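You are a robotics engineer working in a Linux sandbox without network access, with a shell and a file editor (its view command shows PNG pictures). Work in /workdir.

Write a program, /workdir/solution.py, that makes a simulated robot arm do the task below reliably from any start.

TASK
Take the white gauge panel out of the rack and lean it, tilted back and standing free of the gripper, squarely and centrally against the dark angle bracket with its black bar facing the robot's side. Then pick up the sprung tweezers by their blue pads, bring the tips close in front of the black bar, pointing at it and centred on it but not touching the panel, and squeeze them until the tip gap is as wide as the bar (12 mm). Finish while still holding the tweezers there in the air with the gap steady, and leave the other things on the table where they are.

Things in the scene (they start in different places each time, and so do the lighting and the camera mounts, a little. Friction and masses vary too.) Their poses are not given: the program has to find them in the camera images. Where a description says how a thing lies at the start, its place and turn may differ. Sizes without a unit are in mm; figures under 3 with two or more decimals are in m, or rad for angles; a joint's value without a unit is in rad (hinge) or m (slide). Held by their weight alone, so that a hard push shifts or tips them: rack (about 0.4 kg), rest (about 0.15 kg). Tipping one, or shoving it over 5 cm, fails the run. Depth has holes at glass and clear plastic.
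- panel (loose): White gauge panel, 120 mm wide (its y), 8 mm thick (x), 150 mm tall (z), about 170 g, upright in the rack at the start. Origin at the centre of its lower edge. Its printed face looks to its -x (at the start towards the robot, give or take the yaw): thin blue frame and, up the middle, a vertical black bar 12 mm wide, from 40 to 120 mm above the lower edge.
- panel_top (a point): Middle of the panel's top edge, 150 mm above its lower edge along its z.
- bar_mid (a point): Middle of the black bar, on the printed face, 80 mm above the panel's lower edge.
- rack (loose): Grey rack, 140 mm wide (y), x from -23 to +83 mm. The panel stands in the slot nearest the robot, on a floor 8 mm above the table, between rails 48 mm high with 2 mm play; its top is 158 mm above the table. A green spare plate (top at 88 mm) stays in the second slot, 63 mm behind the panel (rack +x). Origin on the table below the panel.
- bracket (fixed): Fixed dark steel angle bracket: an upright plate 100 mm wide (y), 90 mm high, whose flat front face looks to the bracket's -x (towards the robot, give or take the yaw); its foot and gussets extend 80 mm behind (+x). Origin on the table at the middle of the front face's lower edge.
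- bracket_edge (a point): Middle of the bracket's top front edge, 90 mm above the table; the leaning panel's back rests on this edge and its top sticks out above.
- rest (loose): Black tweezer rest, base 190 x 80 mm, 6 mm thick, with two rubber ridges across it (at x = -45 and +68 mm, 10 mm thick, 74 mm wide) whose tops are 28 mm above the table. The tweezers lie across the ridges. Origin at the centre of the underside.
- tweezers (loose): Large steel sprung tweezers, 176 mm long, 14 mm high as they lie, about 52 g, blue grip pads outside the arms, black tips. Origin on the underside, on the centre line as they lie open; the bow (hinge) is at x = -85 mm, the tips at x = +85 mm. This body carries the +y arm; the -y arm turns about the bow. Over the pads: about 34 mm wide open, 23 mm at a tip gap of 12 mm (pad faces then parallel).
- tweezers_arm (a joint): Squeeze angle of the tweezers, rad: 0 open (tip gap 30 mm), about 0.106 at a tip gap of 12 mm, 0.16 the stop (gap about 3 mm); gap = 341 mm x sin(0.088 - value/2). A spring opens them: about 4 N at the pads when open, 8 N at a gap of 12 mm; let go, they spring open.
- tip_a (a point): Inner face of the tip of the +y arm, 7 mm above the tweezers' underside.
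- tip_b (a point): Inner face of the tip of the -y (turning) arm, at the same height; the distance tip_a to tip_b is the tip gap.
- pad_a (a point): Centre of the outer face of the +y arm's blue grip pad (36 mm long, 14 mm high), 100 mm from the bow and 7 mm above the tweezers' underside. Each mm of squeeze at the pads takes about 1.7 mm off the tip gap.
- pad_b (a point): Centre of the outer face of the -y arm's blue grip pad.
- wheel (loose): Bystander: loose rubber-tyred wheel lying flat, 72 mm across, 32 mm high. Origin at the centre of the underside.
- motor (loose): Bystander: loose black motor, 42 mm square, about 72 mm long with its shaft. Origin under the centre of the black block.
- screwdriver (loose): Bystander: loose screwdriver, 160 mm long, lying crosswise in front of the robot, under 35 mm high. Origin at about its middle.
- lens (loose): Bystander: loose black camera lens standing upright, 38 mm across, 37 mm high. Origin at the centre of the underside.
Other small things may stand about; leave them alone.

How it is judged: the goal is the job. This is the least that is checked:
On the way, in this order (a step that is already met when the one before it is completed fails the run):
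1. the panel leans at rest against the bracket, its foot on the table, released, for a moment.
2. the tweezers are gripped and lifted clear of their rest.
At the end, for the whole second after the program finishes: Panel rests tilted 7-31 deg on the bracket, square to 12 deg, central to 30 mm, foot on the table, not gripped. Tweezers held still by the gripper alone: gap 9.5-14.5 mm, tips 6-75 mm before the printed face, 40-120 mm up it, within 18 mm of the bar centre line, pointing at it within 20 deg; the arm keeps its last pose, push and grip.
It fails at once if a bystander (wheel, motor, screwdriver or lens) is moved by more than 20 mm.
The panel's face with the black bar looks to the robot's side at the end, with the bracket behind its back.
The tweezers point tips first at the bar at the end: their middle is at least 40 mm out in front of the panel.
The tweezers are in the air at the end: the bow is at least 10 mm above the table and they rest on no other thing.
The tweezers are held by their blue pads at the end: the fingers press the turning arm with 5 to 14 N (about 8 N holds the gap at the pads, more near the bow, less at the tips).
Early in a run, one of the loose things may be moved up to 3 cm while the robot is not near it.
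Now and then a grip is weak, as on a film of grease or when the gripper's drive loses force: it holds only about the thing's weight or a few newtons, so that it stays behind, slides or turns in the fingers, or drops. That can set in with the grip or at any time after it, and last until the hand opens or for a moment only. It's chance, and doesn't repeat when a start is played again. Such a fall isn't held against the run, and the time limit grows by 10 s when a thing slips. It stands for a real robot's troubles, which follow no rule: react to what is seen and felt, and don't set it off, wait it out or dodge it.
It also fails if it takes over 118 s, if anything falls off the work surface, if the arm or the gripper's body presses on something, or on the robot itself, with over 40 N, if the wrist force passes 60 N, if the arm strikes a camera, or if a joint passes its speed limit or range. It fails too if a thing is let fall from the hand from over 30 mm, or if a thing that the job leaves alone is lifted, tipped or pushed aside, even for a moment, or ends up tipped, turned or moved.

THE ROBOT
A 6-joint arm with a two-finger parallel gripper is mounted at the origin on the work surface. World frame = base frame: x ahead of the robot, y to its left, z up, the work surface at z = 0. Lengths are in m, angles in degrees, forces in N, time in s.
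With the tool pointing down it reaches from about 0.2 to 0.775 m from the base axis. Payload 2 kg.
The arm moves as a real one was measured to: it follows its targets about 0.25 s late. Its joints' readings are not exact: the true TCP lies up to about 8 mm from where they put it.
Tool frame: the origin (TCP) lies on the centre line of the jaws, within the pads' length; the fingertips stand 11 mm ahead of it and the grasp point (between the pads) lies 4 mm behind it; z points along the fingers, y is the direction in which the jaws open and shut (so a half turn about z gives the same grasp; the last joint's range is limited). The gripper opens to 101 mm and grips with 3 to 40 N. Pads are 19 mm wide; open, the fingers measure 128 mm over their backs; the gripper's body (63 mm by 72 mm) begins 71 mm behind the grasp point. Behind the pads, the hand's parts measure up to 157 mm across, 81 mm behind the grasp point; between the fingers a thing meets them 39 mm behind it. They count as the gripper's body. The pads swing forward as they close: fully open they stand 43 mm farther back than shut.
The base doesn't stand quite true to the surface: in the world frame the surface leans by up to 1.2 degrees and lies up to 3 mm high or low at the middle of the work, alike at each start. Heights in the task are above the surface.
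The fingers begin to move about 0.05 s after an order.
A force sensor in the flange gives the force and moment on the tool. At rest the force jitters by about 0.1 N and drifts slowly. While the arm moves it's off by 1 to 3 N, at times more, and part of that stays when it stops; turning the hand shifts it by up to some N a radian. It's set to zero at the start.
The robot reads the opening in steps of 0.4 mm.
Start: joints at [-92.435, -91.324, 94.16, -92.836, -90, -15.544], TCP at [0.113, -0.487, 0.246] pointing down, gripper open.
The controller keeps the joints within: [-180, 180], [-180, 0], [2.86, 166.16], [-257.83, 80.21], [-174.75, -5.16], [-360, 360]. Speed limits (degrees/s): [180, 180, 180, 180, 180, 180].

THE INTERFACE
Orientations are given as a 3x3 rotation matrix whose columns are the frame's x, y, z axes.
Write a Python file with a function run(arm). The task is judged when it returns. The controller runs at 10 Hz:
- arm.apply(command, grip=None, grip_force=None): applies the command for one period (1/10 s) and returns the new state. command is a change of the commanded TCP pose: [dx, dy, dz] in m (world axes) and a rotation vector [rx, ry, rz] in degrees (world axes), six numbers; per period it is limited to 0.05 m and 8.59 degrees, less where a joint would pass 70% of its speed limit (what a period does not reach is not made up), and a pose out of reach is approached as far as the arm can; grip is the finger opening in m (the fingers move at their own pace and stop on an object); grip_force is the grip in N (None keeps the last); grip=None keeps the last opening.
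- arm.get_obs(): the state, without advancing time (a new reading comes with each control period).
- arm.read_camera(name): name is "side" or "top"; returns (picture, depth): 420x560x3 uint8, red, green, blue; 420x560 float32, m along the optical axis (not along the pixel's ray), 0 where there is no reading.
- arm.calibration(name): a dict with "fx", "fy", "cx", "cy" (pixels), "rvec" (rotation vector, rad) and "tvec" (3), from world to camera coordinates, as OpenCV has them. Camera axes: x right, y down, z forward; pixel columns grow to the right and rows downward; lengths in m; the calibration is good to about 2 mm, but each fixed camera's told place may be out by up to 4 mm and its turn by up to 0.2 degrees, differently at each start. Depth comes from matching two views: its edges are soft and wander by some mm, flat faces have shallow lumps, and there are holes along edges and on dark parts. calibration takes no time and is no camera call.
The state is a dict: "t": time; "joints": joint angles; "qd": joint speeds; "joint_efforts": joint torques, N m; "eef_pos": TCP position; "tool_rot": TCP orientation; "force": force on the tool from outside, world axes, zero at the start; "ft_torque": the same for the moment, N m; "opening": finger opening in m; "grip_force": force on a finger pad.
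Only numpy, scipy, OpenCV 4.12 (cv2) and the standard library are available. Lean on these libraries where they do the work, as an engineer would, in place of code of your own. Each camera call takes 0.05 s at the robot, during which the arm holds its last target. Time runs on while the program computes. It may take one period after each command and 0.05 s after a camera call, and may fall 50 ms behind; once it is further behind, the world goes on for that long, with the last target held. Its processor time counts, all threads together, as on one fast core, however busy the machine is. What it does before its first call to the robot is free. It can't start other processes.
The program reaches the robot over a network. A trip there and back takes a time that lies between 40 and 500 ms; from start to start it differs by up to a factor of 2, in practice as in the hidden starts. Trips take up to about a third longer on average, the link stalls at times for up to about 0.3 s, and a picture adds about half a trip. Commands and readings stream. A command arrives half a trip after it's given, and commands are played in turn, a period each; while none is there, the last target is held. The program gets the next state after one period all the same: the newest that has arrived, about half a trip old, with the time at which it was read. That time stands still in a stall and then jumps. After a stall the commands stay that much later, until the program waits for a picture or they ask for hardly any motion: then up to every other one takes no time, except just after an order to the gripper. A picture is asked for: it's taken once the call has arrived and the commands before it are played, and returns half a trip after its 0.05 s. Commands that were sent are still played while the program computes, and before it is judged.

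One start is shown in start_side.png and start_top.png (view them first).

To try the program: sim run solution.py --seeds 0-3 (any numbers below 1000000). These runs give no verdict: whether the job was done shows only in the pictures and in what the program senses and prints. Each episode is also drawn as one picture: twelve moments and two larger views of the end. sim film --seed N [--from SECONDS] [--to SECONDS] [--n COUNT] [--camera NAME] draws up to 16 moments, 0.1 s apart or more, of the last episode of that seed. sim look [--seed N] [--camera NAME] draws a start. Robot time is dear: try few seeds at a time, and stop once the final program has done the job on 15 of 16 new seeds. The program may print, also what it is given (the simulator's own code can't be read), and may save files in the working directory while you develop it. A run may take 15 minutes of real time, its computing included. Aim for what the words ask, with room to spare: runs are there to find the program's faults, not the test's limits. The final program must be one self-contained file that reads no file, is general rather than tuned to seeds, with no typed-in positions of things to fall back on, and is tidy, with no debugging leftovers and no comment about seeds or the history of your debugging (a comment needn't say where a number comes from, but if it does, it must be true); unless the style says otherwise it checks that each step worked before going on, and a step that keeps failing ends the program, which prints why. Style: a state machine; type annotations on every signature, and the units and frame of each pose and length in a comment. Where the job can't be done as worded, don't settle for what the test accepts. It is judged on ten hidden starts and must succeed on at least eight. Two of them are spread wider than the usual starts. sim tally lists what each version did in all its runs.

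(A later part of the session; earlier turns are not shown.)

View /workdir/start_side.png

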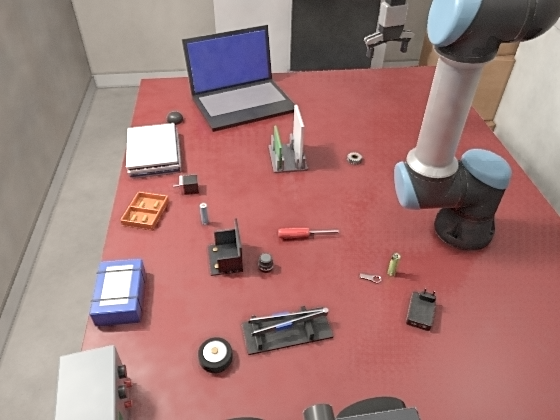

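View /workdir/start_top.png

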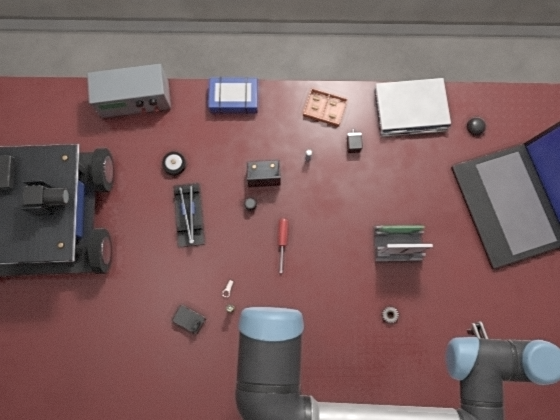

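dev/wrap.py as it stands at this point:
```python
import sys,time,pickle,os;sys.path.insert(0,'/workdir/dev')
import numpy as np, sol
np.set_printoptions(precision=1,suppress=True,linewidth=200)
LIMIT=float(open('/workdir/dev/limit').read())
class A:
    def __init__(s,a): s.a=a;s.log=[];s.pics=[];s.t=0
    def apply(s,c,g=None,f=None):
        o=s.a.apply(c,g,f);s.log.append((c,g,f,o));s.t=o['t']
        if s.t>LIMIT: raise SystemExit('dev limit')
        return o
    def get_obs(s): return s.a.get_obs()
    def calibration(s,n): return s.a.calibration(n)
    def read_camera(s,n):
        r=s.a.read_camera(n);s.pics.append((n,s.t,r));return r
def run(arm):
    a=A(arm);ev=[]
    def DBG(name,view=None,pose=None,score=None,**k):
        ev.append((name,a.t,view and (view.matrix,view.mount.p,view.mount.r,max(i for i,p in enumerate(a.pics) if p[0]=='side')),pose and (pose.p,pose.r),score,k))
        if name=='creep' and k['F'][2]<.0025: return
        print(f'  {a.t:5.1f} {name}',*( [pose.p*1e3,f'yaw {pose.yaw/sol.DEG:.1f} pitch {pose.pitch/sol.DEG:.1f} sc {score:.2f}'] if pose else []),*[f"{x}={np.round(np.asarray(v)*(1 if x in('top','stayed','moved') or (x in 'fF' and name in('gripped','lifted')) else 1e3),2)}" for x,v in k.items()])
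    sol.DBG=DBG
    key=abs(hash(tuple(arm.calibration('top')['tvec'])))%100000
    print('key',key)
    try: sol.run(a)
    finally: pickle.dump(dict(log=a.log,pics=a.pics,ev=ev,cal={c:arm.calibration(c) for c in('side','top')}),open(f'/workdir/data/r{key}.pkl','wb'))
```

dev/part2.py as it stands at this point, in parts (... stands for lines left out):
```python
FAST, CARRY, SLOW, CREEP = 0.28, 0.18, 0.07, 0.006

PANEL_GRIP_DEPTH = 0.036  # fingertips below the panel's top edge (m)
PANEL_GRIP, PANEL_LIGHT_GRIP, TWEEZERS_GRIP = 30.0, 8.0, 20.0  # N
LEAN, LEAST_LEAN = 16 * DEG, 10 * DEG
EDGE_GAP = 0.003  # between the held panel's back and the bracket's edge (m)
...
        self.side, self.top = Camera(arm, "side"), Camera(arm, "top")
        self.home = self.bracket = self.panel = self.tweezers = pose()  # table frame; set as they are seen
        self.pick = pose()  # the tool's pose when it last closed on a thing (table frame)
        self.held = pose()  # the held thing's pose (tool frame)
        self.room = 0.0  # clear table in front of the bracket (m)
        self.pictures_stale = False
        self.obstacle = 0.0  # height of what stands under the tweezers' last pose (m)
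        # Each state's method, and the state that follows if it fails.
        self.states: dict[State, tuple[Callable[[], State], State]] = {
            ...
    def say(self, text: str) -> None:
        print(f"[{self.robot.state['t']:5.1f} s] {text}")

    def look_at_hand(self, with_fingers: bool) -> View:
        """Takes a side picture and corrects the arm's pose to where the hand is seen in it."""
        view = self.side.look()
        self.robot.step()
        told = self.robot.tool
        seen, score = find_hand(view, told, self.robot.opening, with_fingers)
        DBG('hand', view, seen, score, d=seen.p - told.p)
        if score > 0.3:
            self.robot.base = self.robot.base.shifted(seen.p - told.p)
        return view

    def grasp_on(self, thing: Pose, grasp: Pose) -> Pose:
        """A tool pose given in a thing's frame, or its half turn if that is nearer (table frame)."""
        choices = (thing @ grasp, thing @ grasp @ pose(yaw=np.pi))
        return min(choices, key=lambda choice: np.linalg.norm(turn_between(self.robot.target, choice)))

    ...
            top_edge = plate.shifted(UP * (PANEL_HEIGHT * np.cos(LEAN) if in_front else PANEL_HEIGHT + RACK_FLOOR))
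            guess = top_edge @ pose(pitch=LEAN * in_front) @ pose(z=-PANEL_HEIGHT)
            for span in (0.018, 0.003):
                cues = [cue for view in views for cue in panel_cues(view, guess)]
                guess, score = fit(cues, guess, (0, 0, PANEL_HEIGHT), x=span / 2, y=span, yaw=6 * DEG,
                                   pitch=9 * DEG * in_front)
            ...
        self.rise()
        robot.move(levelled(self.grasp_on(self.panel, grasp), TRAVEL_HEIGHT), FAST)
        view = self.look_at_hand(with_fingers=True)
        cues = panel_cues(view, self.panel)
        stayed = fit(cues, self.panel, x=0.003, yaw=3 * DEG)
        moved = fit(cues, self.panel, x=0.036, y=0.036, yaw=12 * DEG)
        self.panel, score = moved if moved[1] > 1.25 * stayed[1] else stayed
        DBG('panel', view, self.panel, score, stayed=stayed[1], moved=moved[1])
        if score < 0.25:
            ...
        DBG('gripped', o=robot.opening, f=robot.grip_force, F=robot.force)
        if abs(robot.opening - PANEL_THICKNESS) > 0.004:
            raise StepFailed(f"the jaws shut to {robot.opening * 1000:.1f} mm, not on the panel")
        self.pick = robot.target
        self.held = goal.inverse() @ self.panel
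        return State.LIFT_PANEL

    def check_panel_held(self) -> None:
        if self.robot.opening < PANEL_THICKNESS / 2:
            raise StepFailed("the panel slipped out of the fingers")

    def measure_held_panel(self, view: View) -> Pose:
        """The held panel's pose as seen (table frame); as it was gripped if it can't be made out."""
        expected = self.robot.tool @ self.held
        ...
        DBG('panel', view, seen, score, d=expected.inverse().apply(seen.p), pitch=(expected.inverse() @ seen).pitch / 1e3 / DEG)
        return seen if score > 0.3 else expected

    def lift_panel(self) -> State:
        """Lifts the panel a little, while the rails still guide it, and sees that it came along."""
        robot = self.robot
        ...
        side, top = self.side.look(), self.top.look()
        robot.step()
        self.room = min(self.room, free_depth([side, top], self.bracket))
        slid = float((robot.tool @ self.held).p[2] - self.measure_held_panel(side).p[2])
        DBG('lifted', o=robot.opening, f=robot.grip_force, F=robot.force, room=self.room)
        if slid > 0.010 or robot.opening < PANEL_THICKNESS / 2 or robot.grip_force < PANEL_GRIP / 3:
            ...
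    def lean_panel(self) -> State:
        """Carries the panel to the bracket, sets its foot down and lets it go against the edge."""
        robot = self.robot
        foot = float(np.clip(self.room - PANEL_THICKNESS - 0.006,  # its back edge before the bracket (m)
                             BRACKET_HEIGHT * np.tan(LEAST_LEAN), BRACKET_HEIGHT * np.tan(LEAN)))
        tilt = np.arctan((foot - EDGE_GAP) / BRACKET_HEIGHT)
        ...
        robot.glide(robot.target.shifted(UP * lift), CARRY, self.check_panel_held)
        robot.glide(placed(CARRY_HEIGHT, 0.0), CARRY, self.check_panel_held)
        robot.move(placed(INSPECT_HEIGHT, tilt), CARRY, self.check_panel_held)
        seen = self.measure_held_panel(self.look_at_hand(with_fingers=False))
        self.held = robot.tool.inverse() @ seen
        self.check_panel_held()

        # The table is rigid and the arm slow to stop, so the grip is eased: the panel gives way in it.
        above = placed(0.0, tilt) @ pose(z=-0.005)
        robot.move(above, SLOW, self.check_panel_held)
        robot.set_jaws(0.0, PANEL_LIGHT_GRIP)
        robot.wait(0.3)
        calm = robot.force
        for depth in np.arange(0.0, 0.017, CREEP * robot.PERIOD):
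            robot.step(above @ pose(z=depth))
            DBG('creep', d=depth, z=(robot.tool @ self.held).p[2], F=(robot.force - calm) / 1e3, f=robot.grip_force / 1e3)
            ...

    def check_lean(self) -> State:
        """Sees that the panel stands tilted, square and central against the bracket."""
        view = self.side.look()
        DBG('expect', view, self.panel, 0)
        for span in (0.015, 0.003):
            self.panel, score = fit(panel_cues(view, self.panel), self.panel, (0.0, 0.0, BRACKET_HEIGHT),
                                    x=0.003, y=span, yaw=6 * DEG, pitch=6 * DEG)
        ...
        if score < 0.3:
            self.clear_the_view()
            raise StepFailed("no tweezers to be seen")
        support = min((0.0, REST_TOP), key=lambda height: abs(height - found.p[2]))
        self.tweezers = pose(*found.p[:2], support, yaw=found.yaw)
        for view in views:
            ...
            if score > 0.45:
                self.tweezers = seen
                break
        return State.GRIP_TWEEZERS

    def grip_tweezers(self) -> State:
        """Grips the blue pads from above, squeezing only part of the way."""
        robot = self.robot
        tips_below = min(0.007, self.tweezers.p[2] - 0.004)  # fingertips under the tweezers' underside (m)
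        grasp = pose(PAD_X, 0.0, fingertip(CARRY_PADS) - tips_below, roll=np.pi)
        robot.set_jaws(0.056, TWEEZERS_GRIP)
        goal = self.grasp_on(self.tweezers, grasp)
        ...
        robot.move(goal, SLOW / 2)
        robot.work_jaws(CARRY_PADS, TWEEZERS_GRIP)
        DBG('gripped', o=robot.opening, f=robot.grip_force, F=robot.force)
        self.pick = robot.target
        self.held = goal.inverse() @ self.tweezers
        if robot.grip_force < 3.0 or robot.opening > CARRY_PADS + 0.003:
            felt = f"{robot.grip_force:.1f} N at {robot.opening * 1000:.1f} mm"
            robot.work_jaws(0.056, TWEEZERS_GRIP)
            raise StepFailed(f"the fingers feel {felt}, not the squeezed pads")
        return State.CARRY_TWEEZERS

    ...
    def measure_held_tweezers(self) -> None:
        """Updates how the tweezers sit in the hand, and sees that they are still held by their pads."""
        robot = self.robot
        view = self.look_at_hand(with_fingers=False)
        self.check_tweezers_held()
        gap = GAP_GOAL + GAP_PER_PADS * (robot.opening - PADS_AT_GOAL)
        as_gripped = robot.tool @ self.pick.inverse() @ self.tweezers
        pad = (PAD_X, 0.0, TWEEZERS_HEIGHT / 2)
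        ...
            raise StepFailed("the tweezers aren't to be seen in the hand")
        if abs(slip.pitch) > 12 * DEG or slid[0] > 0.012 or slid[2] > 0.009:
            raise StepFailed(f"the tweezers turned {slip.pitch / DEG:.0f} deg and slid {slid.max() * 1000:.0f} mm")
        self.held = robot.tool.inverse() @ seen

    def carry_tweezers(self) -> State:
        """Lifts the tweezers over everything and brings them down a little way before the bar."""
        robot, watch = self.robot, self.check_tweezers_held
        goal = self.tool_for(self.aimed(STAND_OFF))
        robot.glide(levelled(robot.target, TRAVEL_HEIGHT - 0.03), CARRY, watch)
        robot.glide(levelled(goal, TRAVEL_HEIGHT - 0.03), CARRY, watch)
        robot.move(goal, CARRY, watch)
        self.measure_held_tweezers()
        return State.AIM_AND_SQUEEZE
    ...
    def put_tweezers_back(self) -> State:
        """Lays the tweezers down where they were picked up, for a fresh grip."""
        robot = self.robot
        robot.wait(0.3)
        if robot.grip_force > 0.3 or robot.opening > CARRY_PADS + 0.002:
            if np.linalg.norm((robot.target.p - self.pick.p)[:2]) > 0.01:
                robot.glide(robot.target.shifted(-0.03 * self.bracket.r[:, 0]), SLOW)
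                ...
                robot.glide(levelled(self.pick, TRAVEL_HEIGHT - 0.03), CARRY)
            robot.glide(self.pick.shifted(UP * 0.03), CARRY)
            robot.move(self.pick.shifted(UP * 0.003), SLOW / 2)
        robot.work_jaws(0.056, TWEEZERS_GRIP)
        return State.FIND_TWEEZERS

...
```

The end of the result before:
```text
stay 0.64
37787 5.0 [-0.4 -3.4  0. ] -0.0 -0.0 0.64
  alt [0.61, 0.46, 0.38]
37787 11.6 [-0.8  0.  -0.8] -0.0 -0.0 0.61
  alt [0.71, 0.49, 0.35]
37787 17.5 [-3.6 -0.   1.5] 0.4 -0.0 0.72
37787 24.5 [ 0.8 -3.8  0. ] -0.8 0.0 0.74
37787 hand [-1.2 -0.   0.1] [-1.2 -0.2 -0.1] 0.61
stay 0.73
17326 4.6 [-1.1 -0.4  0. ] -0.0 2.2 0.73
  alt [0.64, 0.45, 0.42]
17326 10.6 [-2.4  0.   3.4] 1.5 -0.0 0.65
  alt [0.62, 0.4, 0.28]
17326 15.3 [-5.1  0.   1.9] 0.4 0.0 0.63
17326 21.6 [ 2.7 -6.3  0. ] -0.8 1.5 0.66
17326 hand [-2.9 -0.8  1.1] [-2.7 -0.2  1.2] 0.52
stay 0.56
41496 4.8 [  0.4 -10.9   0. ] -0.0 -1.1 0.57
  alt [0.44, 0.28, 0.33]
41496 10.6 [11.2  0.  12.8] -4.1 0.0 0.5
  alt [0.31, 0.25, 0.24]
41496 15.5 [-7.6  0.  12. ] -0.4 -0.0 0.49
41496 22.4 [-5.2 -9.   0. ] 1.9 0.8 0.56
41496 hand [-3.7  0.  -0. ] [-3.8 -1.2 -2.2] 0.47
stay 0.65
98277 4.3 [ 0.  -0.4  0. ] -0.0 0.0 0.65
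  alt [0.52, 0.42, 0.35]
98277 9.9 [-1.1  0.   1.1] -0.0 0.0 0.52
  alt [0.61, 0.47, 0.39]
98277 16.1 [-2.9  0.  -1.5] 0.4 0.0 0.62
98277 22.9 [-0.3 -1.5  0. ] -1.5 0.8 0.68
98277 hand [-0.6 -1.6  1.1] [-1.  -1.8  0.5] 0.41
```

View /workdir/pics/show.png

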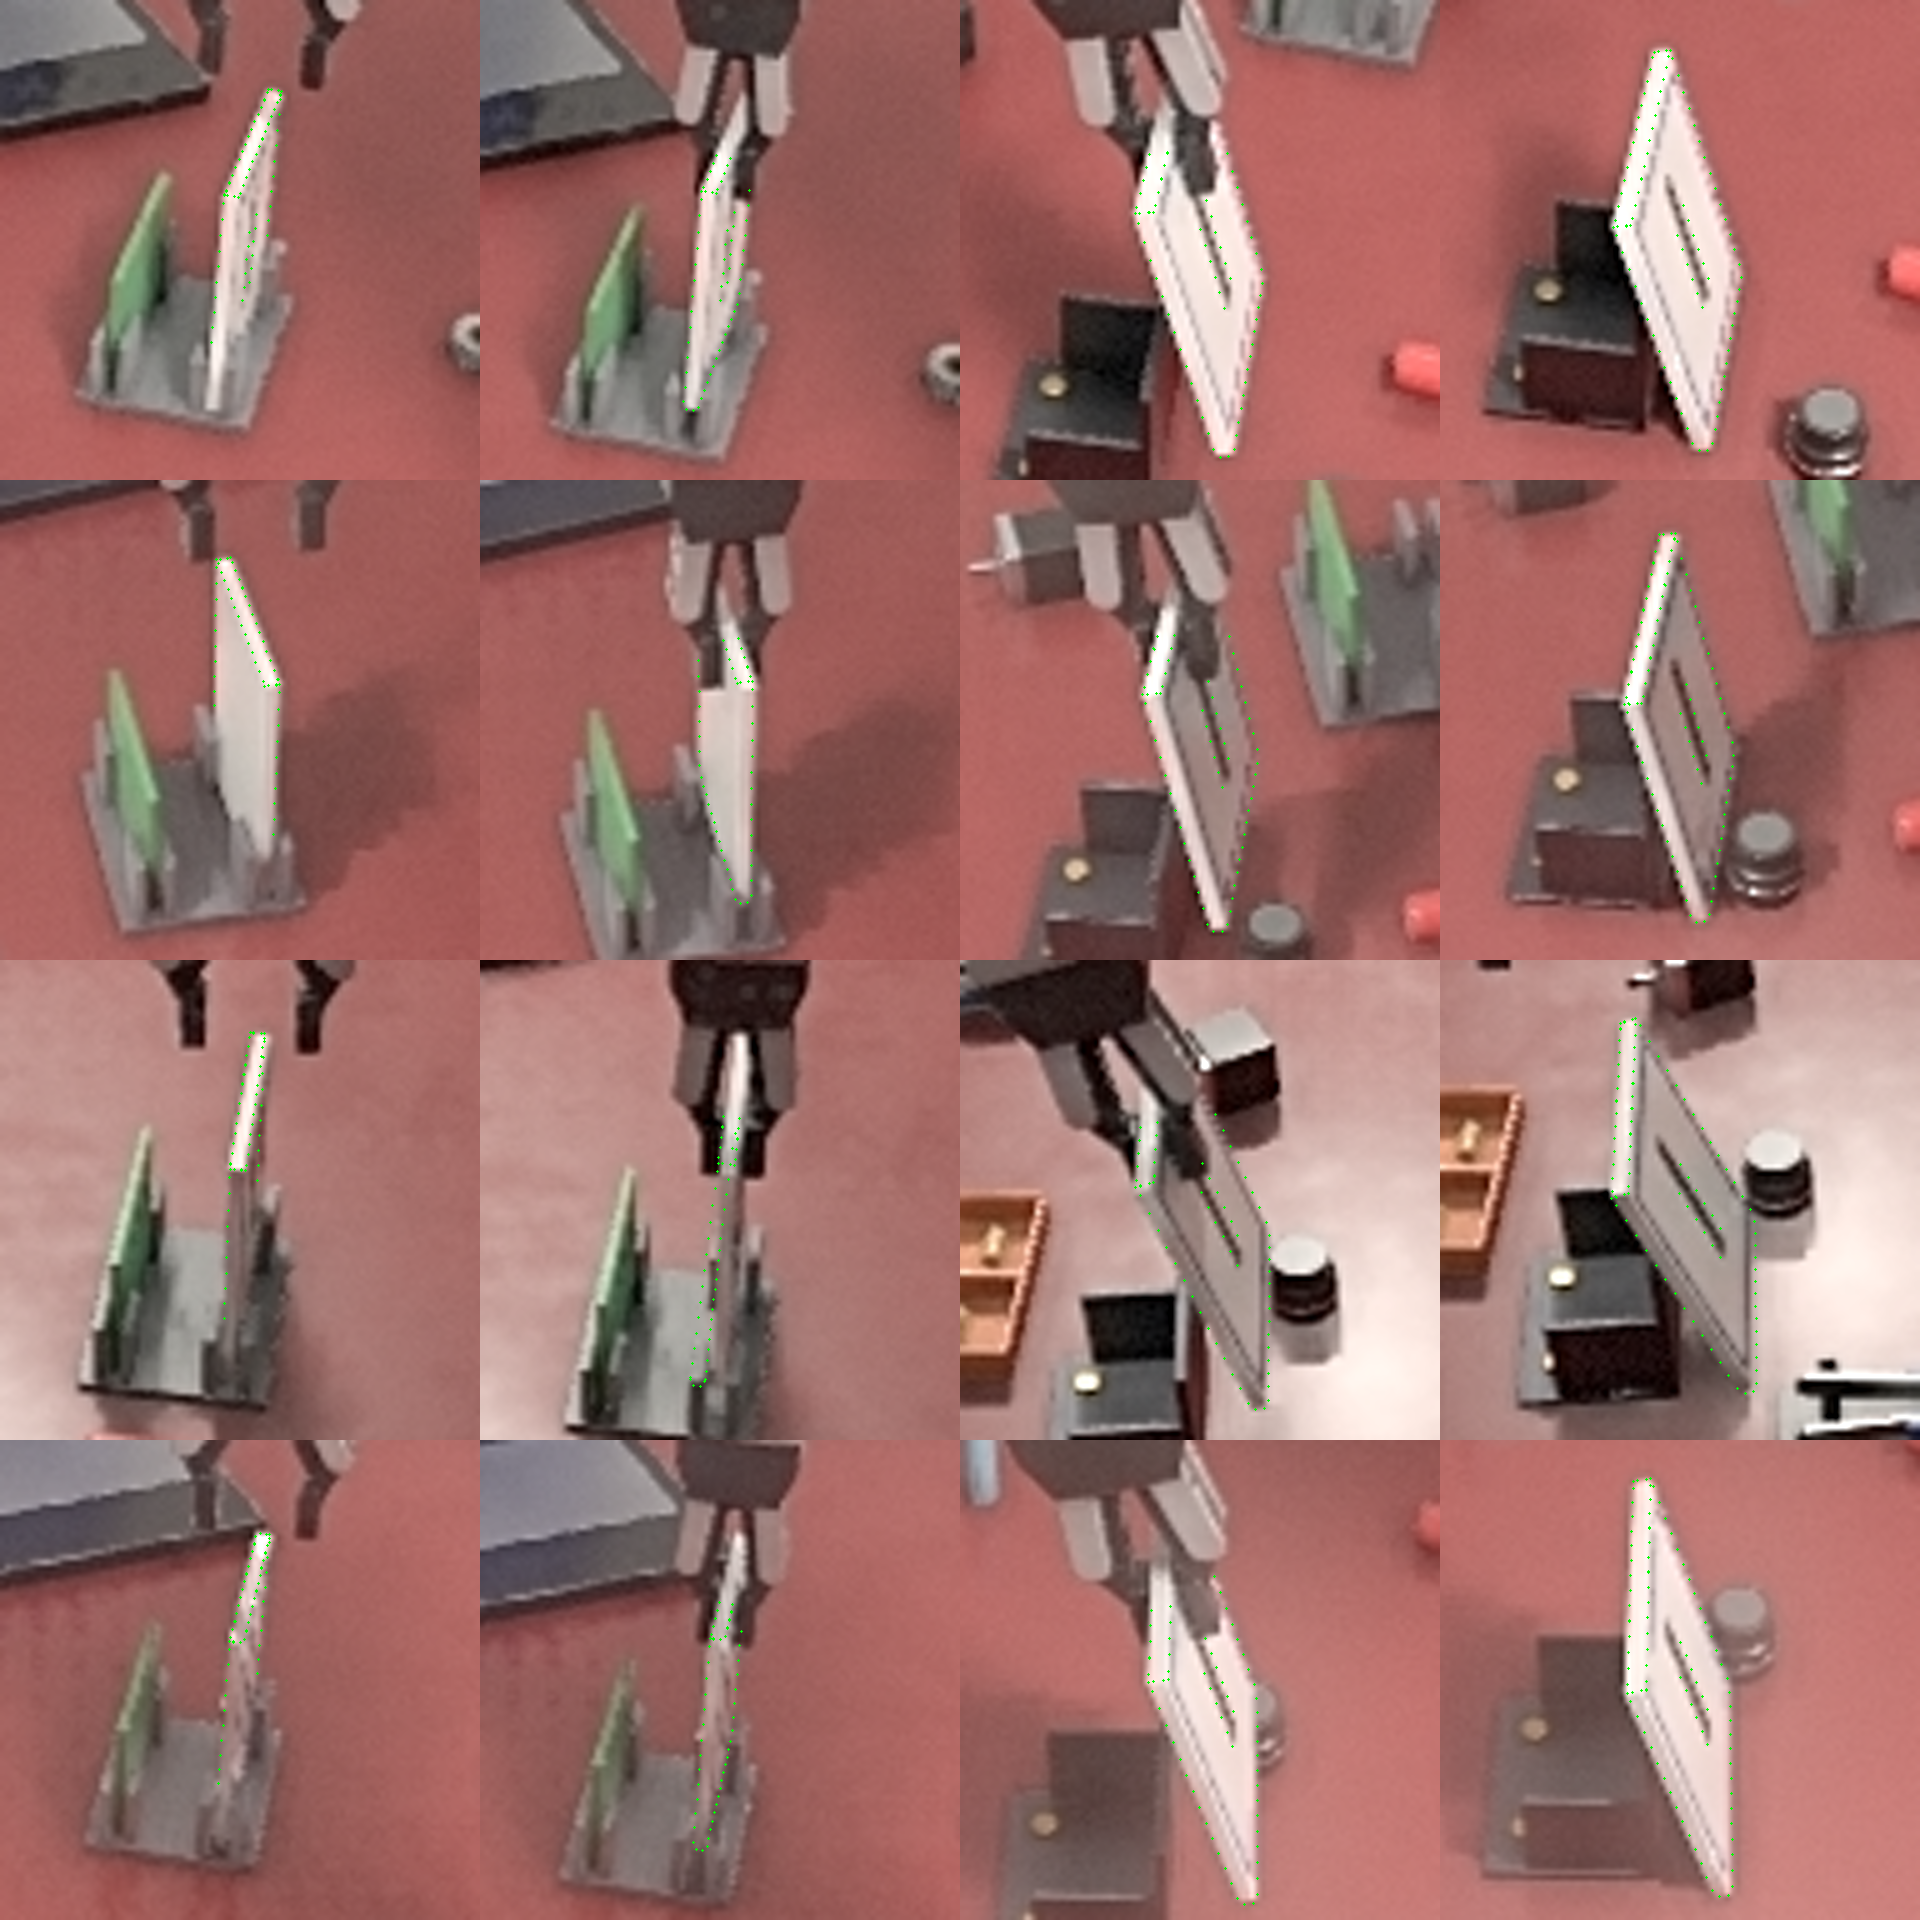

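```bash
cd /workdir; python3 - <<'E'
s=open('dev/part2.py').read()
def rep(a,b):
    global s
    assert a in s,a
    s=s.replace(a,b)
def cut(a,b,new):
    global s
    i=s.index(a);j=s.index(b,i);s=s[:i]+new+s[j:]
cut('    def look_at_hand','    def grasp_on','''    def look_at_hand(self, with_fingers: bool) -> View:
        """Takes a side picture and corrects the arm's pose to where the hand is seen in it."""
        view = self.side.look()
        self.robot.step()
        told = self.robot.tool
        span = 0.006 if self.hand_seen else 0.018
        seen, score = find_hand(view, told, self.robot.opening, with_fingers, span)
        DBG('hand', view, seen, score, d=seen.p - told.p)
        if score > 0.3 and np.linalg.norm(seen.p - told.p) < 1.25 * span:
            self.robot.base = self.robot.base.shifted(seen.p - told.p)
            self.hand_seen = True
        return view

''')
rep("        self.pictures_stale = False\n","        self.hand_seen = False  # whether the arm's error has been measured at least once\n        self.pictures_stale = False  # whether anything has moved since the survey\n")
rep("panel_cues(view, guess)]","panel_cues(view, guess, in_rack=not in_front)]")
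rep("""        cues = panel_cues(view, self.panel)
        stayed = fit(cues, self.panel, x=0.003, yaw=3 * DEG)""","""        cues = panel_cues(view, self.panel, in_rack=self.panel.p[2] > RACK_FLOOR / 2)
        stayed = fit(cues, self.panel, x=0.003, y=0.003, yaw=3 * DEG)""")
rep("1.25 * stayed[1]","1.15 * stayed[1]")
cut('    def measure_held_panel','    def lift_panel','''    def measure_held_panel(self, view: View, play: float) -> Pose:
        """The held panel's pose as seen (table frame), with some play (m) along the jaws' travel."""
        expected = self.robot.tool @ self.held
        cues, top = panel_cues(view, expected, in_hand=True), (0.0, 0.0, PANEL_HEIGHT)
        stayed = fit(cues, expected, top, x=play, z=0.003, pitch=1 * DEG)
        slid = fit(cues, expected @ pose(z=-0.021), top, x=play, z=0.015, pitch=1 * DEG)
        seen, score = slid if slid[1] > 1.1 * stayed[1] else stayed
        DBG('panel', view, seen, score, d=expected.inverse().apply(seen.p), pitch=(expected.inverse() @ seen).pitch / 1e3 / DEG, stayed=stayed[1], moved=slid[1])
        return seen if score > 0.35 else expected

''')
rep("self.measure_held_panel(side)","self.measure_held_panel(side, play=0.003)")
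rep("self.look_at_hand(with_fingers=False))","self.look_at_hand(with_fingers=False), play=0.006)")
rep("PANEL_THICKNESS - 0.006,","PANEL_THICKNESS - 0.004,")
rep("30.0, 8.0, 20.0","30.0, 8.0, 14.0")
cut("        support = min((0.0, REST_TOP)","        return State.GRIP_TWEEZERS",'''        if abs(found.p[2] - REST_TOP) < 0.009:
            on_rest = pose(*found.p[:2], REST_TOP, yaw=found.yaw)
            (from_side, side_score), (from_top, top_score) = (
                fit(tweezers_cues(view, GAP_OPEN), on_rest, x=0.006, y=0.006, yaw=3 * DEG) for view in views)
            self.tweezers = from_side if side_score > min(top_score, 0.45) else from_top
            if min(side_score, top_score) > 0.45:
                self.top.mount = self.top.mount.shifted(from_side.p - from_top.p)
        else:
            cues = [cue for view in views for cue in tweezers_cues(view, GAP_OPEN)]
            self.tweezers, _ = fit(cues, found, x=0.003, y=0.003, z=0.006, yaw=3 * DEG, pitch=15 * DEG)
''')
rep("""        tips_below = min(0.007, self.tweezers.p[2] - 0.004)  # fingertips under the tweezers' underside (m)
""","""        pad_height = self.tweezers.apply((PAD_X, 0.0, 0.0))[2]
        on_rest = abs(pad_height - REST_TOP) < 0.001
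        tips_below = 0.007 if on_rest else min(-0.003, pad_height - 0.004) - self.shallower  # the underside (m)
""")
rep("""            robot.work_jaws(0.056, TWEEZERS_GRIP)
            raise StepFailed(f"the fingers feel""","""            self.shallower += 0.003 if robot.opening > CARRY_PADS + 0.003 else -0.002
            robot.work_jaws(0.056, TWEEZERS_GRIP)
            raise StepFailed(f"the fingers feel""")
rep("        self.room = 0.0 ","        self.shallower = 0.0  # learnt from failed grips on fallen tweezers (m)\n        self.room = 0.0 ")
rep("""        view = self.look_at_hand(with_fingers=False)
        self.check_tweezers_held()
""","""        view = self.side.look()
        robot.step()
        self.check_tweezers_held()
""")
rep("""        self.held = robot.tool.inverse() @ seen
        self.check_panel_held()
""","""        self.held = robot.tool.inverse() @ seen
        self.base_at_bracket = robot.base
        self.check_panel_held()
""")
rep("""        self.pick = robot.target
        self.held = goal.inverse() @ self.tweezers
""","""        self.pick, self.base_at_pick = robot.target, robot.base
        self.held = goal.inverse() @ self.tweezers
""")
rep("""        robot.glide(levelled(goal, TRAVEL_HEIGHT - 0.03), CARRY, watch)
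""","""        robot.base = self.base_at_bracket
        robot.glide(levelled(goal, TRAVEL_HEIGHT - 0.03), CARRY, watch)
""")
rep("""        robot.wait(0.3)
        if robot.grip_force > 0.3""","""        robot.wait(0.3)
        robot.base = self.base_at_pick
        if robot.grip_force > 0.3""")
rep("        self.held = pose() ","        self.base_at_pick = self.base_at_bracket = pose()  # Robot.base as measured at those places\n        self.held = pose() ")
open('dev/part2.py','w').write(s)
E
cat dev/part1.py dev/part2.py > dev/sol.py; sim run dev/wrap.py --seeds 100-107 > /tmp/o.txt; cat /tmp/o.txt | grep -v -E 'expect|bracket'
```

```text
seed 100: ran (48.71 s, 0.17 s of it while the program computed)
  peaks (forces smoothed over 0.04 s; joint_speed as a share of its limit): {'wrist_N': 19.5, 'joint_speed': 0.41}
  printed:
    key 75992
        0.0 panel [ 521.  -243.1    8. ] yaw -18.2 pitch -0.0 sc 0.70
        5.5 hand [ 524.1 -238.4  208.9] yaw -108.2 pitch -0.0 sc 0.51 d=[ 3.1  4.7 -6.1]
        5.5 panel [ 520. -246.    8.] yaw -17.4 pitch -0.0 sc 0.70 stayed=0.7 moved=0.7
        9.3 gripped o=7.3 f=28.94 F=[-0.2 -0.1  2.2]
       12.8 panel [ 519.7 -245.8   31. ] yaw -17.4 pitch -0.7 sc 0.62 d=[-0.3 -0.  -1.9] pitch=-0.75 stayed=0.62 moved=0.62
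       12.8 lifted o=7.3 f=28.42 F=[-0.8  0.4 -2.2] room=52.0
       18.0 hand [582.8  11.5 186. ] yaw -94.2 pitch 0.0 sc 0.67 d=[-3.7 -1.8 -0.4]
       18.0 panel [550.   13.9  62.6] yaw -4.2 pitch 14.2 sc 0.66 d=[-1.5 -0.  -3.4] pitch=0.0 stayed=0.66 moved=0.66
       22.6 creep d=13.8 z=-2.72 F=[ 1.5 -0.9  4.8] f=11.36
       26.2 panel [554.3  16.8   1.7] yaw -3.8 pitch 15.6 sc 0.71
    [ 26.2 s] panel leans: tilt 15.6 deg, skew 0.4 deg, 1 mm off centre
       26.2 tweezers [495.4 244.1  31. ] yaw -18.9 pitch -0.0 sc 0.65 obstacle=50.0
       33.6 hand [506.7 236.5 140.2] yaw -18.9 pitch -0.0 sc 0.59 d=[-2.6 -0.8  1. ]
       33.6 tweezers [495.5 242.1  28. ] yaw -18.9 pitch -0.0 sc 0.72 d=[ 0.3 -0.1  0. ]
       37.6 gripped o=27.65 f=8.8 F=[0.5 1.6 9.7]
       42.8 held [435.1  24.5 112.5] yaw -3.8 pitch 16.0 sc 0.57 gap=19.25 d=[-0.8 -0.   1.5] pitch=0.38 f=6.03
       46.3 held [466.3  22.5 101.3] yaw -3.8 pitch 15.6 sc 0.57 gap=12.72 d=[-1.5 -0.   0.8] pitch=0.38 f=7.54
    [ 46.8 s] tweezers in place: pads 23.4 mm apart at 7.5 N, tips 1.1 mm and 0.0 deg off their aim
    [ 46.8 s] done
seed 101: ran (44.05 s, 0.2 s of it while the program computed)
  peaks (forces smoothed over 0.04 s; joint_speed as a share of its limit): {'wrist_N': 18.68, 'joint_speed': 0.44}
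  printed:
    key 59511
        0.0 panel [ 628.  -294.8    8. ] yaw 3.1 pitch -0.0 sc 0.71
        5.4 hand [ 628.6 -292.6  206.5] yaw -86.9 pitch 0.0 sc 0.52 d=[ 0.6  2.1 -8.5]
        5.4 panel [ 627.3 -294.8    8. ] yaw 3.1 pitch -0.0 sc 0.66 stayed=0.66 moved=0.66
        8.6 gripped o=7.3 f=28.28 F=[0.4 0.6 1.9]
       11.7 panel [ 628.4 -294.7   32.8] yaw 3.1 pitch -0.7 sc 0.52 d=[1.2 0.  0. ] pitch=-0.75 stayed=0.52 moved=0.47
       11.7 lifted o=7.3 f=27.8 F=[ 0.3  0.2 -1.6] room=59.0
       16.8 hand [715.5   4.9 186.5] yaw -85.5 pitch 0.0 sc 0.61 d=[-4.8  0.6  0.2]
       16.8 panel [686.    2.5  68.5] yaw 4.5 pitch 14.2 sc 0.58 d=[ 0.4 -0.   2.6] pitch=-0.0 stayed=0.58 moved=0.56
       20.3 creep d=7.8 z=3.01 F=[ 0.7 -0.7  5.2] f=10.97
       23.6 panel [689.1   5.9   1.3] yaw 4.1 pitch 14.9 sc 0.66
    [ 23.6 s] panel leans: tilt 14.9 deg, skew -0.4 deg, 4 mm off centre
       23.6 tweezers [482.7 194.1  28.8] yaw 22.1 pitch -0.0 sc 0.68 obstacle=50.0
       30.1 hand [499.9 198.1 140.1] yaw -157.9 pitch 0.0 sc 0.48 d=[ 2.3 -1.3  0.8]
       30.1 tweezers [483.7 193.7  28. ] yaw 22.1 pitch -0.0 sc 0.71 d=[0. 0. 0.]
       33.7 gripped o=27.65 f=8.86 F=[ 2.  -0.8 10. ]
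       38.6 held [572.4  -2.4 109.5] yaw 4.1 pitch 16.8 sc 0.57 gap=19.25 d=[ 3.4 -0.   1.1] pitch=1.88 f=6.09
       41.8 held [599.6  -0.4 101.3] yaw 4.1 pitch 13.4 sc 0.53 gap=12.72 d=[ 1.9 -0.   2.2] pitch=0.38 f=7.7
    [ 42.3 s] tweezers in place: pads 23.4 mm apart at 7.7 N, tips 3.3 mm and 1.5 deg off their aim
    [ 42.3 s] done
seed 102: ran (42.98 s, 0.24 s of it while the program computed)
  peaks (forces smoothed over 0.04 s; joint_speed as a share of its limit): {'wrist_N': 20.4, 'joint_speed': 0.53}
  printed:
    key 73141
        0.0 panel [ 372.7 -314.     8. ] yaw -8.9 pitch -0.0 sc 0.59
        4.1 hand [ 375.3 -314.6  213. ] yaw -98.9 pitch -0.0 sc 0.54 d=[ 2.6 -0.7 -2. ]
        4.1 panel [ 371.6 -316.5    8. ] yaw -9.6 pitch -0.0 sc 0.66 stayed=0.66 moved=0.66
        7.5 gripped o=7.3 f=27.84 F=[1.1 0.9 2.8]
       10.1 panel [ 375.4 -317.    38.6] yaw -9.6 pitch -1.5 sc 0.52 d=[3.9 0.  5.7] pitch=-1.5 stayed=0.52 moved=0.48
       10.1 lifted o=7.3 f=27.21 F=[-0.2  0.6 -1.6] room=59.0
       14.9 hand [ 593.3 -141.7  183.2] yaw -93.3 pitch 0.0 sc 0.36 d=[ 1.2 -1.  -3.2]
       14.9 panel [ 556.9 -139.5   63.4] yaw -3.3 pitch 14.6 sc 0.35 d=[-5.9 -0.  -0.8] pitch=0.37 stayed=0.35 moved=0.35
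       19.2 creep d=13.2 z=-2.71 F=[ 1.2 -1.3  8.3] f=11.21
       22.4 panel [ 555.5 -130.     3.1] yaw -1.7 pitch 19.0 sc 0.53
    [ 22.4 s] panel leans: tilt 19.0 deg, skew 1.6 deg, 9 mm off centre
       22.4 tweezers [485.1 325.1  26.1] yaw 23.2 pitch -0.0 sc 0.67 obstacle=50.0
       28.4 hand [491.5 331.3 140.8] yaw -156.7 pitch -0.0 sc 0.44 d=[-7.7 -0.7  1.5]
       28.4 tweezers [485.5 326.1  28. ] yaw 23.2 pitch -0.0 sc 0.74 d=[0. 0. 0.]
       31.9 gripped o=27.65 f=9.83 F=[-1.2 -1.1 10.3]
       37.8 held [ 445.  -127.2  118.5] yaw -1.7 pitch 18.2 sc 0.52 gap=19.25 d=[ 1.9 -0.   0.4] pitch=-0.75 f=6.33
       40.7 held [ 472.6 -128.1  110. ] yaw -1.7 pitch 21.6 sc 0.45 gap=12.72 d=[ 0.  -0.   0.8] pitch=1.87 f=8.23
    [ 41.2 s] tweezers in place: pads 23.4 mm apart at 8.2 N, tips 3.4 mm and 2.6 deg off their aim
    [ 41.2 s] done
seed 103: ran (41.48 s, 0.26 s of it while the program computed)
  peaks (forces smoothed over 0.04 s; joint_speed as a share of its limit): {'wrist_N': 20.28, 'joint_speed': 0.32}
  printed:
    key 43479
        0.0 panel [ 539.7 -340.2    8. ] yaw 14.7 pitch -0.0 sc 0.67
        4.6 hand [ 536.8 -333.6  209.7] yaw -75.3 pitch 0.0 sc 0.55 d=[-2.9  6.6 -5.3]
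        4.6 panel [ 539.2 -341.2    8. ] yaw 14.7 pitch -0.0 sc 0.67 stayed=0.67 moved=0.67
        7.8 gripped o=7.3 f=26.79 F=[ 0.5 -0.1  0.6]
       10.3 panel [ 538.8 -341.1   35.5] yaw 14.7 pitch 1.1 sc 0.59 d=[-0.3  0.   2.6] pitch=1.13 stayed=0.59 moved=0.56
       10.3 lifted o=7.3 f=26.4 F=[-0.1  0.3 -2.1] room=59.0
       16.1 hand [678.7  98.2 187.7] yaw -84.6 pitch 0.0 sc 0.65 d=[-2.2 -0.2  1.4]
       16.1 panel [644.8  95.   69.3] yaw 5.4 pitch 15.0 sc 0.67 d=[-3.8  0.   1.1] pitch=0.75 stayed=0.67 moved=0.65
       19.7 creep d=7.8 z=2.63 F=[ 0.2 -1.2  3.9] f=10.04
       22.9 panel [651.   92.6   1. ] yaw 6.1 pitch 14.9 sc 0.73
    [ 22.9 s] panel leans: tilt 14.9 deg, skew 0.8 deg, -3 mm off centre
       22.9 tweezers [466.7 182.2  29.5] yaw -20.7 pitch -0.0 sc 0.64 obstacle=50.0
       28.7 hand [478.7 175.7 139.7] yaw -21.1 pitch -0.0 sc 0.56 d=[-0.9 -0.3  0.4]
       28.7 tweezers [465.6 181.5  28. ] yaw -21.1 pitch -0.0 sc 0.70 d=[0. 0. 0.]
       32.2 gripped o=28.42 f=10.43 F=[-2.7  1.2 12.7]
       36.5 held [535.4  79.9 106.5] yaw 6.1 pitch 14.5 sc 0.58 gap=19.25 d=[ 4.5  0.  -0.8] pitch=-0.38 f=6.18
       39.3 held [560.6  82.6 100.2] yaw 6.1 pitch 16.0 sc 0.57 gap=12.72 d=[ 2.2  0.  -1.5] pitch=0.75 f=7.79
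    [ 39.8 s] tweezers in place: pads 23.4 mm apart at 7.8 N, tips 3.1 mm and 1.1 deg off their aim
    [ 39.8 s] done
seed 104: ran (39.98 s, 0.14 s of it while the program computed)
  peaks (forces smoothed over 0.04 s; joint_speed as a share of its limit): {'wrist_N': 19.99, 'joint_speed': 0.47}
  printed:
    key 47304
        0.0 panel [ 565.1 -133.7    8. ] yaw -14.3 pitch -0.0 sc 0.61
        4.8 hand [ 562.1 -129.2  206.6] yaw -104.3 pitch -0.0 sc 0.52 d=[-3.   4.5 -8.3]
        4.8 panel [ 564.5 -132.8    8. ] yaw -13.9 pitch -0.0 sc 0.59 stayed=0.59 moved=0.59
        7.8 gripped o=7.3 f=28.9 F=[ 0.4 -1.4  1.8]
       10.3 panel [ 562.7 -132.3   33.2] yaw -13.9 pitch 0.0 sc 0.50 d=[-1.9  0.   0.4] pitch=0.0 stayed=0.5 moved=0.5
       10.3 lifted o=7.3 f=28.51 F=[ 0.3 -1.  -2. ] room=59.0
       14.4 hand [597.   14.3 186.7] yaw -88.5 pitch 0.0 sc 0.48 d=[-3.  -0.8  0.4]
       14.4 panel [564.7  13.4  67.5] yaw 1.5 pitch 15.0 sc 0.46 d=[-2.  -0.   0.8] pitch=0.75 stayed=0.46 moved=0.45
       17.8 creep d=7.8 z=1.99 F=[ 0.8 -0.4  4. ] f=11.53
       21.0 panel [568.4  18.4   1.4] yaw 1.9 pitch 14.5 sc 0.62
    [ 21.0 s] panel leans: tilt 14.5 deg, skew 0.4 deg, 4 mm off centre
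       21.0 tweezers [469.1 221.1  27.6] yaw 6.1 pitch -0.0 sc 0.60 obstacle=50.0
       27.0 hand [482.4 221.8 140.3] yaw -173.9 pitch 0.0 sc 0.41 d=[-0.1 -1.2  1. ]
       27.0 tweezers [467.6 221.3  28. ] yaw 6.1 pitch -0.0 sc 0.60 d=[0. 0. 0.]
       30.4 gripped o=27.65 f=9.69 F=[-2.7 -0.6 10.8]
       35.0 held [452.8  14.4 109.2] yaw 1.9 pitch 16.4 sc 0.56 gap=19.25 d=[ 5.2 -0.   1.9] pitch=1.88 f=6.22
       37.8 held [478.6  15.2  98.5] yaw 1.9 pitch 14.5 sc 0.50 gap=12.72 d=[ 4.9 -0.   0.4] pitch=1.88 f=8.06
    [ 38.3 s] tweezers in place: pads 23.4 mm apart at 8.1 N, tips 1.6 mm and 0.0 deg off their aim
    [ 38.3 s] done
seed 105: ran (41.39 s, 0.2 s of it while the program computed)
  peaks (forces smoothed over 0.04 s; joint_speed as a share of its limit): {'wrist_N': 18.89, 'joint_speed': 0.56}
  printed:
    key 10601
        0.0 panel [ 553.4 -329.8    8. ] yaw -0.2 pitch -0.0 sc 0.71
        4.4 hand [ 551.5 -321.6  211.5] yaw -90.2 pitch -0.0 sc 0.64 d=[-1.9  8.2 -3.5]
        4.4 panel [ 553.  -329.4    8. ] yaw 0.2 pitch -0.0 sc 0.80 stayed=0.8 moved=0.8
        7.4 gripped o=7.3 f=28.67 F=[ 0.4 -0.6  1.9]
        9.9 panel [ 551.8 -329.3   33.9] yaw 0.2 pitch 0.0 sc 0.74 d=[-1.1  0.   1.1] pitch=0.0 stayed=0.74 moved=0.73
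        9.9 lifted o=7.3 f=28.04 F=[ 1.1  0.1 -2.3] room=59.0
       14.3 hand [ 659.2 -133.3  186.6] yaw -83.0 pitch 0.0 sc 0.68 d=[-2.8 -1.6  0.4]
       14.3 panel [ 628.8 -137.    66.6] yaw 7.0 pitch 13.9 sc 0.67 d=[-0.1  0.   0.4] pitch=-0.38 stayed=0.67 moved=0.66
       17.9 creep d=9.0 z=0.98 F=[1.2 0.5 6.2] f=11.22
       21.2 panel [ 630.7 -137.2    1.5] yaw 7.0 pitch 14.9 sc 0.65
    [ 21.2 s] panel leans: tilt 14.9 deg, skew 0.0 deg, -2 mm off centre
       21.2 tweezers [394.9 326.7  30.6] yaw 20.4 pitch -0.0 sc 0.69 obstacle=50.0
       27.2 hand [406.3 328.1 141.1] yaw -159.2 pitch 0.0 sc 0.51 d=[-1.6 -2.3  1.8]
       27.2 tweezers [393.9 325.1  28. ] yaw 20.7 pitch -0.0 sc 0.74 d=[0. 0. 0.]
       30.6 gripped o=27.65 f=8.76 F=[ 1.2 -4.2 10.4]
       36.6 held [ 512.1 -151.7  107.8] yaw 7.0 pitch 14.5 sc 0.53 gap=19.25 d=[ 1.1 -0.  -0.8] pitch=-0.38 f=6.04
       39.2 held [ 541.9 -148.1  100.6] yaw 7.0 pitch 16.0 sc 0.55 gap=12.72 d=[ 0.4 -0.  -1.1] pitch=0.75 f=7.61
    [ 39.7 s] tweezers in place: pads 23.4 mm apart at 7.6 N, tips 1.9 mm and 1.1 deg off their aim
    [ 39.7 s] done
seed 106: ran (44.97 s, 0.19 s of it while the program computed)
  peaks (forces smoothed over 0.04 s; joint_speed as a share of its limit): {'wrist_N': 20.32, 'joint_speed': 0.33}
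  printed:
    key 58870
        0.0 panel [ 461.5 -227.4    8. ] yaw -2.2 pitch -0.0 sc 0.69
        4.9 hand [ 463.7 -221.1  206.3] yaw -92.2 pitch 0.0 sc 0.62 d=[ 2.2  6.3 -8.7]
        4.9 panel [ 461.5 -225.6    8. ] yaw -2.2 pitch -0.0 sc 0.74 stayed=0.74 moved=0.74
        8.2 gripped o=7.3 f=28.05 F=[0.2 0.5 3.4]
       11.2 panel [ 460.  -225.4   33.2] yaw -2.2 pitch 0.4 sc 0.69 d=[-1.4  0.   0.4] pitch=0.38 stayed=0.69 moved=0.56
       11.2 lifted o=7.3 f=27.32 F=[ 1.3 -0.3 -2.2] room=59.0
       16.0 hand [651.9 -74.3 185.4] yaw -99.9 pitch 0.0 sc 0.69 d=[-0.9  0.5 -0.9]
       16.0 panel [618.4 -68.5  68.1] yaw -9.9 pitch 14.2 sc 0.71 d=[-4.1 -0.   2.2] pitch=0.0 stayed=0.71 moved=0.66
       19.5 creep d=7.2 z=3.22 F=[ 1.2 -1.1  4. ] f=10.57
       23.1 panel [623.3 -74.3   0.7] yaw -9.1 pitch 14.9 sc 0.72
    [ 23.1 s] panel leans: tilt 14.9 deg, skew 0.8 deg, -4 mm off centre
       23.1 tweezers [429.5 328.   32.9] yaw -10.5 pitch -0.0 sc 0.69 obstacle=50.0
       29.9 hand [443.9 318.7 141.9] yaw -10.1 pitch -0.0 sc 0.50 d=[-1.3 -3.5  2.6]
       29.9 tweezers [430.5 324.8  28. ] yaw -10.1 pitch -0.0 sc 0.77 d=[0. 0. 0.]
       33.5 gripped o=28.03 f=10.39 F=[-4.3 -2.6 13.5]
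       39.5 held [505.7 -55.7 113.3] yaw -9.1 pitch 14.9 sc 0.51 gap=19.25 d=[0.  0.  5.2] pitch=-0.0 f=6.07
       42.7 held [537.1 -60.7 100.9] yaw -9.1 pitch 16.0 sc 0.38 gap=12.72 d=[ 1.1 -0.   6.4] pitch=1.12 f=7.73
    [ 43.2 s] tweezers in place: pads 23.4 mm apart at 7.7 N, tips 1.1 mm and 1.1 deg off their aim
    [ 43.2 s] done
seed 107: ran (39.8 s, 0.21 s of it while the program computed)
  peaks (forces smoothed over 0.04 s; joint_speed as a share of its limit): {'wrist_N': 18.25, 'joint_speed': 0.46}
  printed:
    key 87778
        0.0 panel [ 421.7 -179.3    8. ] yaw 9.5 pitch -0.0 sc 0.66
        4.5 hand [ 422.3 -174.4  207.7] yaw -80.5 pitch -0.0 sc 0.52 d=[ 0.6  5.  -7.3]
        4.5 panel [ 420.8 -178.7    8. ] yaw 9.5 pitch -0.0 sc 0.63 stayed=0.63 moved=0.63
        7.4 gripped o=7.3 f=28.37 F=[1.6 0.4 2.6]
       10.0 panel [ 420.6 -178.7   35.1] yaw 9.5 pitch -0.4 sc 0.53 d=[-0.1  0.   2.2] pitch=-0.37 stayed=0.53 moved=0.51
       10.0 lifted o=7.3 f=27.76 F=[ 1.2  0.4 -2.2] room=59.0
       14.8 hand [674.5 -14.5 186.8] yaw -96.2 pitch 0.0 sc 0.70 d=[-4.2  2.5  0.5]
       14.8 panel [644.2 -11.2  67.5] yaw -6.2 pitch 13.9 sc 0.58 d=[-0.1  0.   1.1] pitch=-0.38 stayed=0.58 moved=0.56
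       18.0 creep d=6.6 z=3.1 F=[ 0.7 -1.2  4.1] f=10.83
       21.3 panel [647.6 -18.2   1.2] yaw -5.8 pitch 16.0 sc 0.70
    [ 21.3 s] panel leans: tilt 16.0 deg, skew 0.4 deg, -5 mm off centre
       21.3 tweezers [527.5 201.9  26.9] yaw 22.9 pitch -0.0 sc 0.65 obstacle=50.0
       26.7 hand [541.9 207.3 140.3] yaw -157.1 pitch -0.0 sc 0.51 d=[ 0.5 -1.2  1. ]
       26.7 tweezers [528.1 202.5  28. ] yaw 22.9 pitch -0.0 sc 0.69 d=[ 0.5 -0.2  0. ]
       30.1 gripped o=27.65 f=9.26 F=[-2.7  0.3 10.2]
       34.7 held [533.2  -6.7 118.7] yaw -5.8 pitch 19.0 sc 0.45 gap=19.25 d=[ 1.5 -0.   7.5] pitch=3.0 f=6.11
       37.6 held [561.5  -9.6  98.6] yaw -5.8 pitch 15.3 sc 0.38 gap=12.72 d=[ 2.2 -0.   4.5] pitch=2.25 f=7.69
    [ 38.1 s] tweezers in place: pads 23.4 mm apart at 7.7 N, tips 2.3 mm and 0.7 deg off their aim
    [ 38.1 s] done
seed 100 drawn, picture: /workdir/pics/film_38_100.png
seed 101 drawn, picture: /workdir/pics/film_38_101.png
seed 102 drawn, picture: /workdir/pics/film_38_102.png
seed 103 drawn, picture: /workdir/pics/film_38_103.png
seed 104 drawn, picture: /workdir/pics/film_38_104.png
seed 105 drawn, picture: /workdir/pics/film_38_105.png
seed 106 drawn, picture: /workdir/pics/film_38_106.png
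seed 107 drawn, picture: /workdir/pics/film_38_107.png
8 run
```

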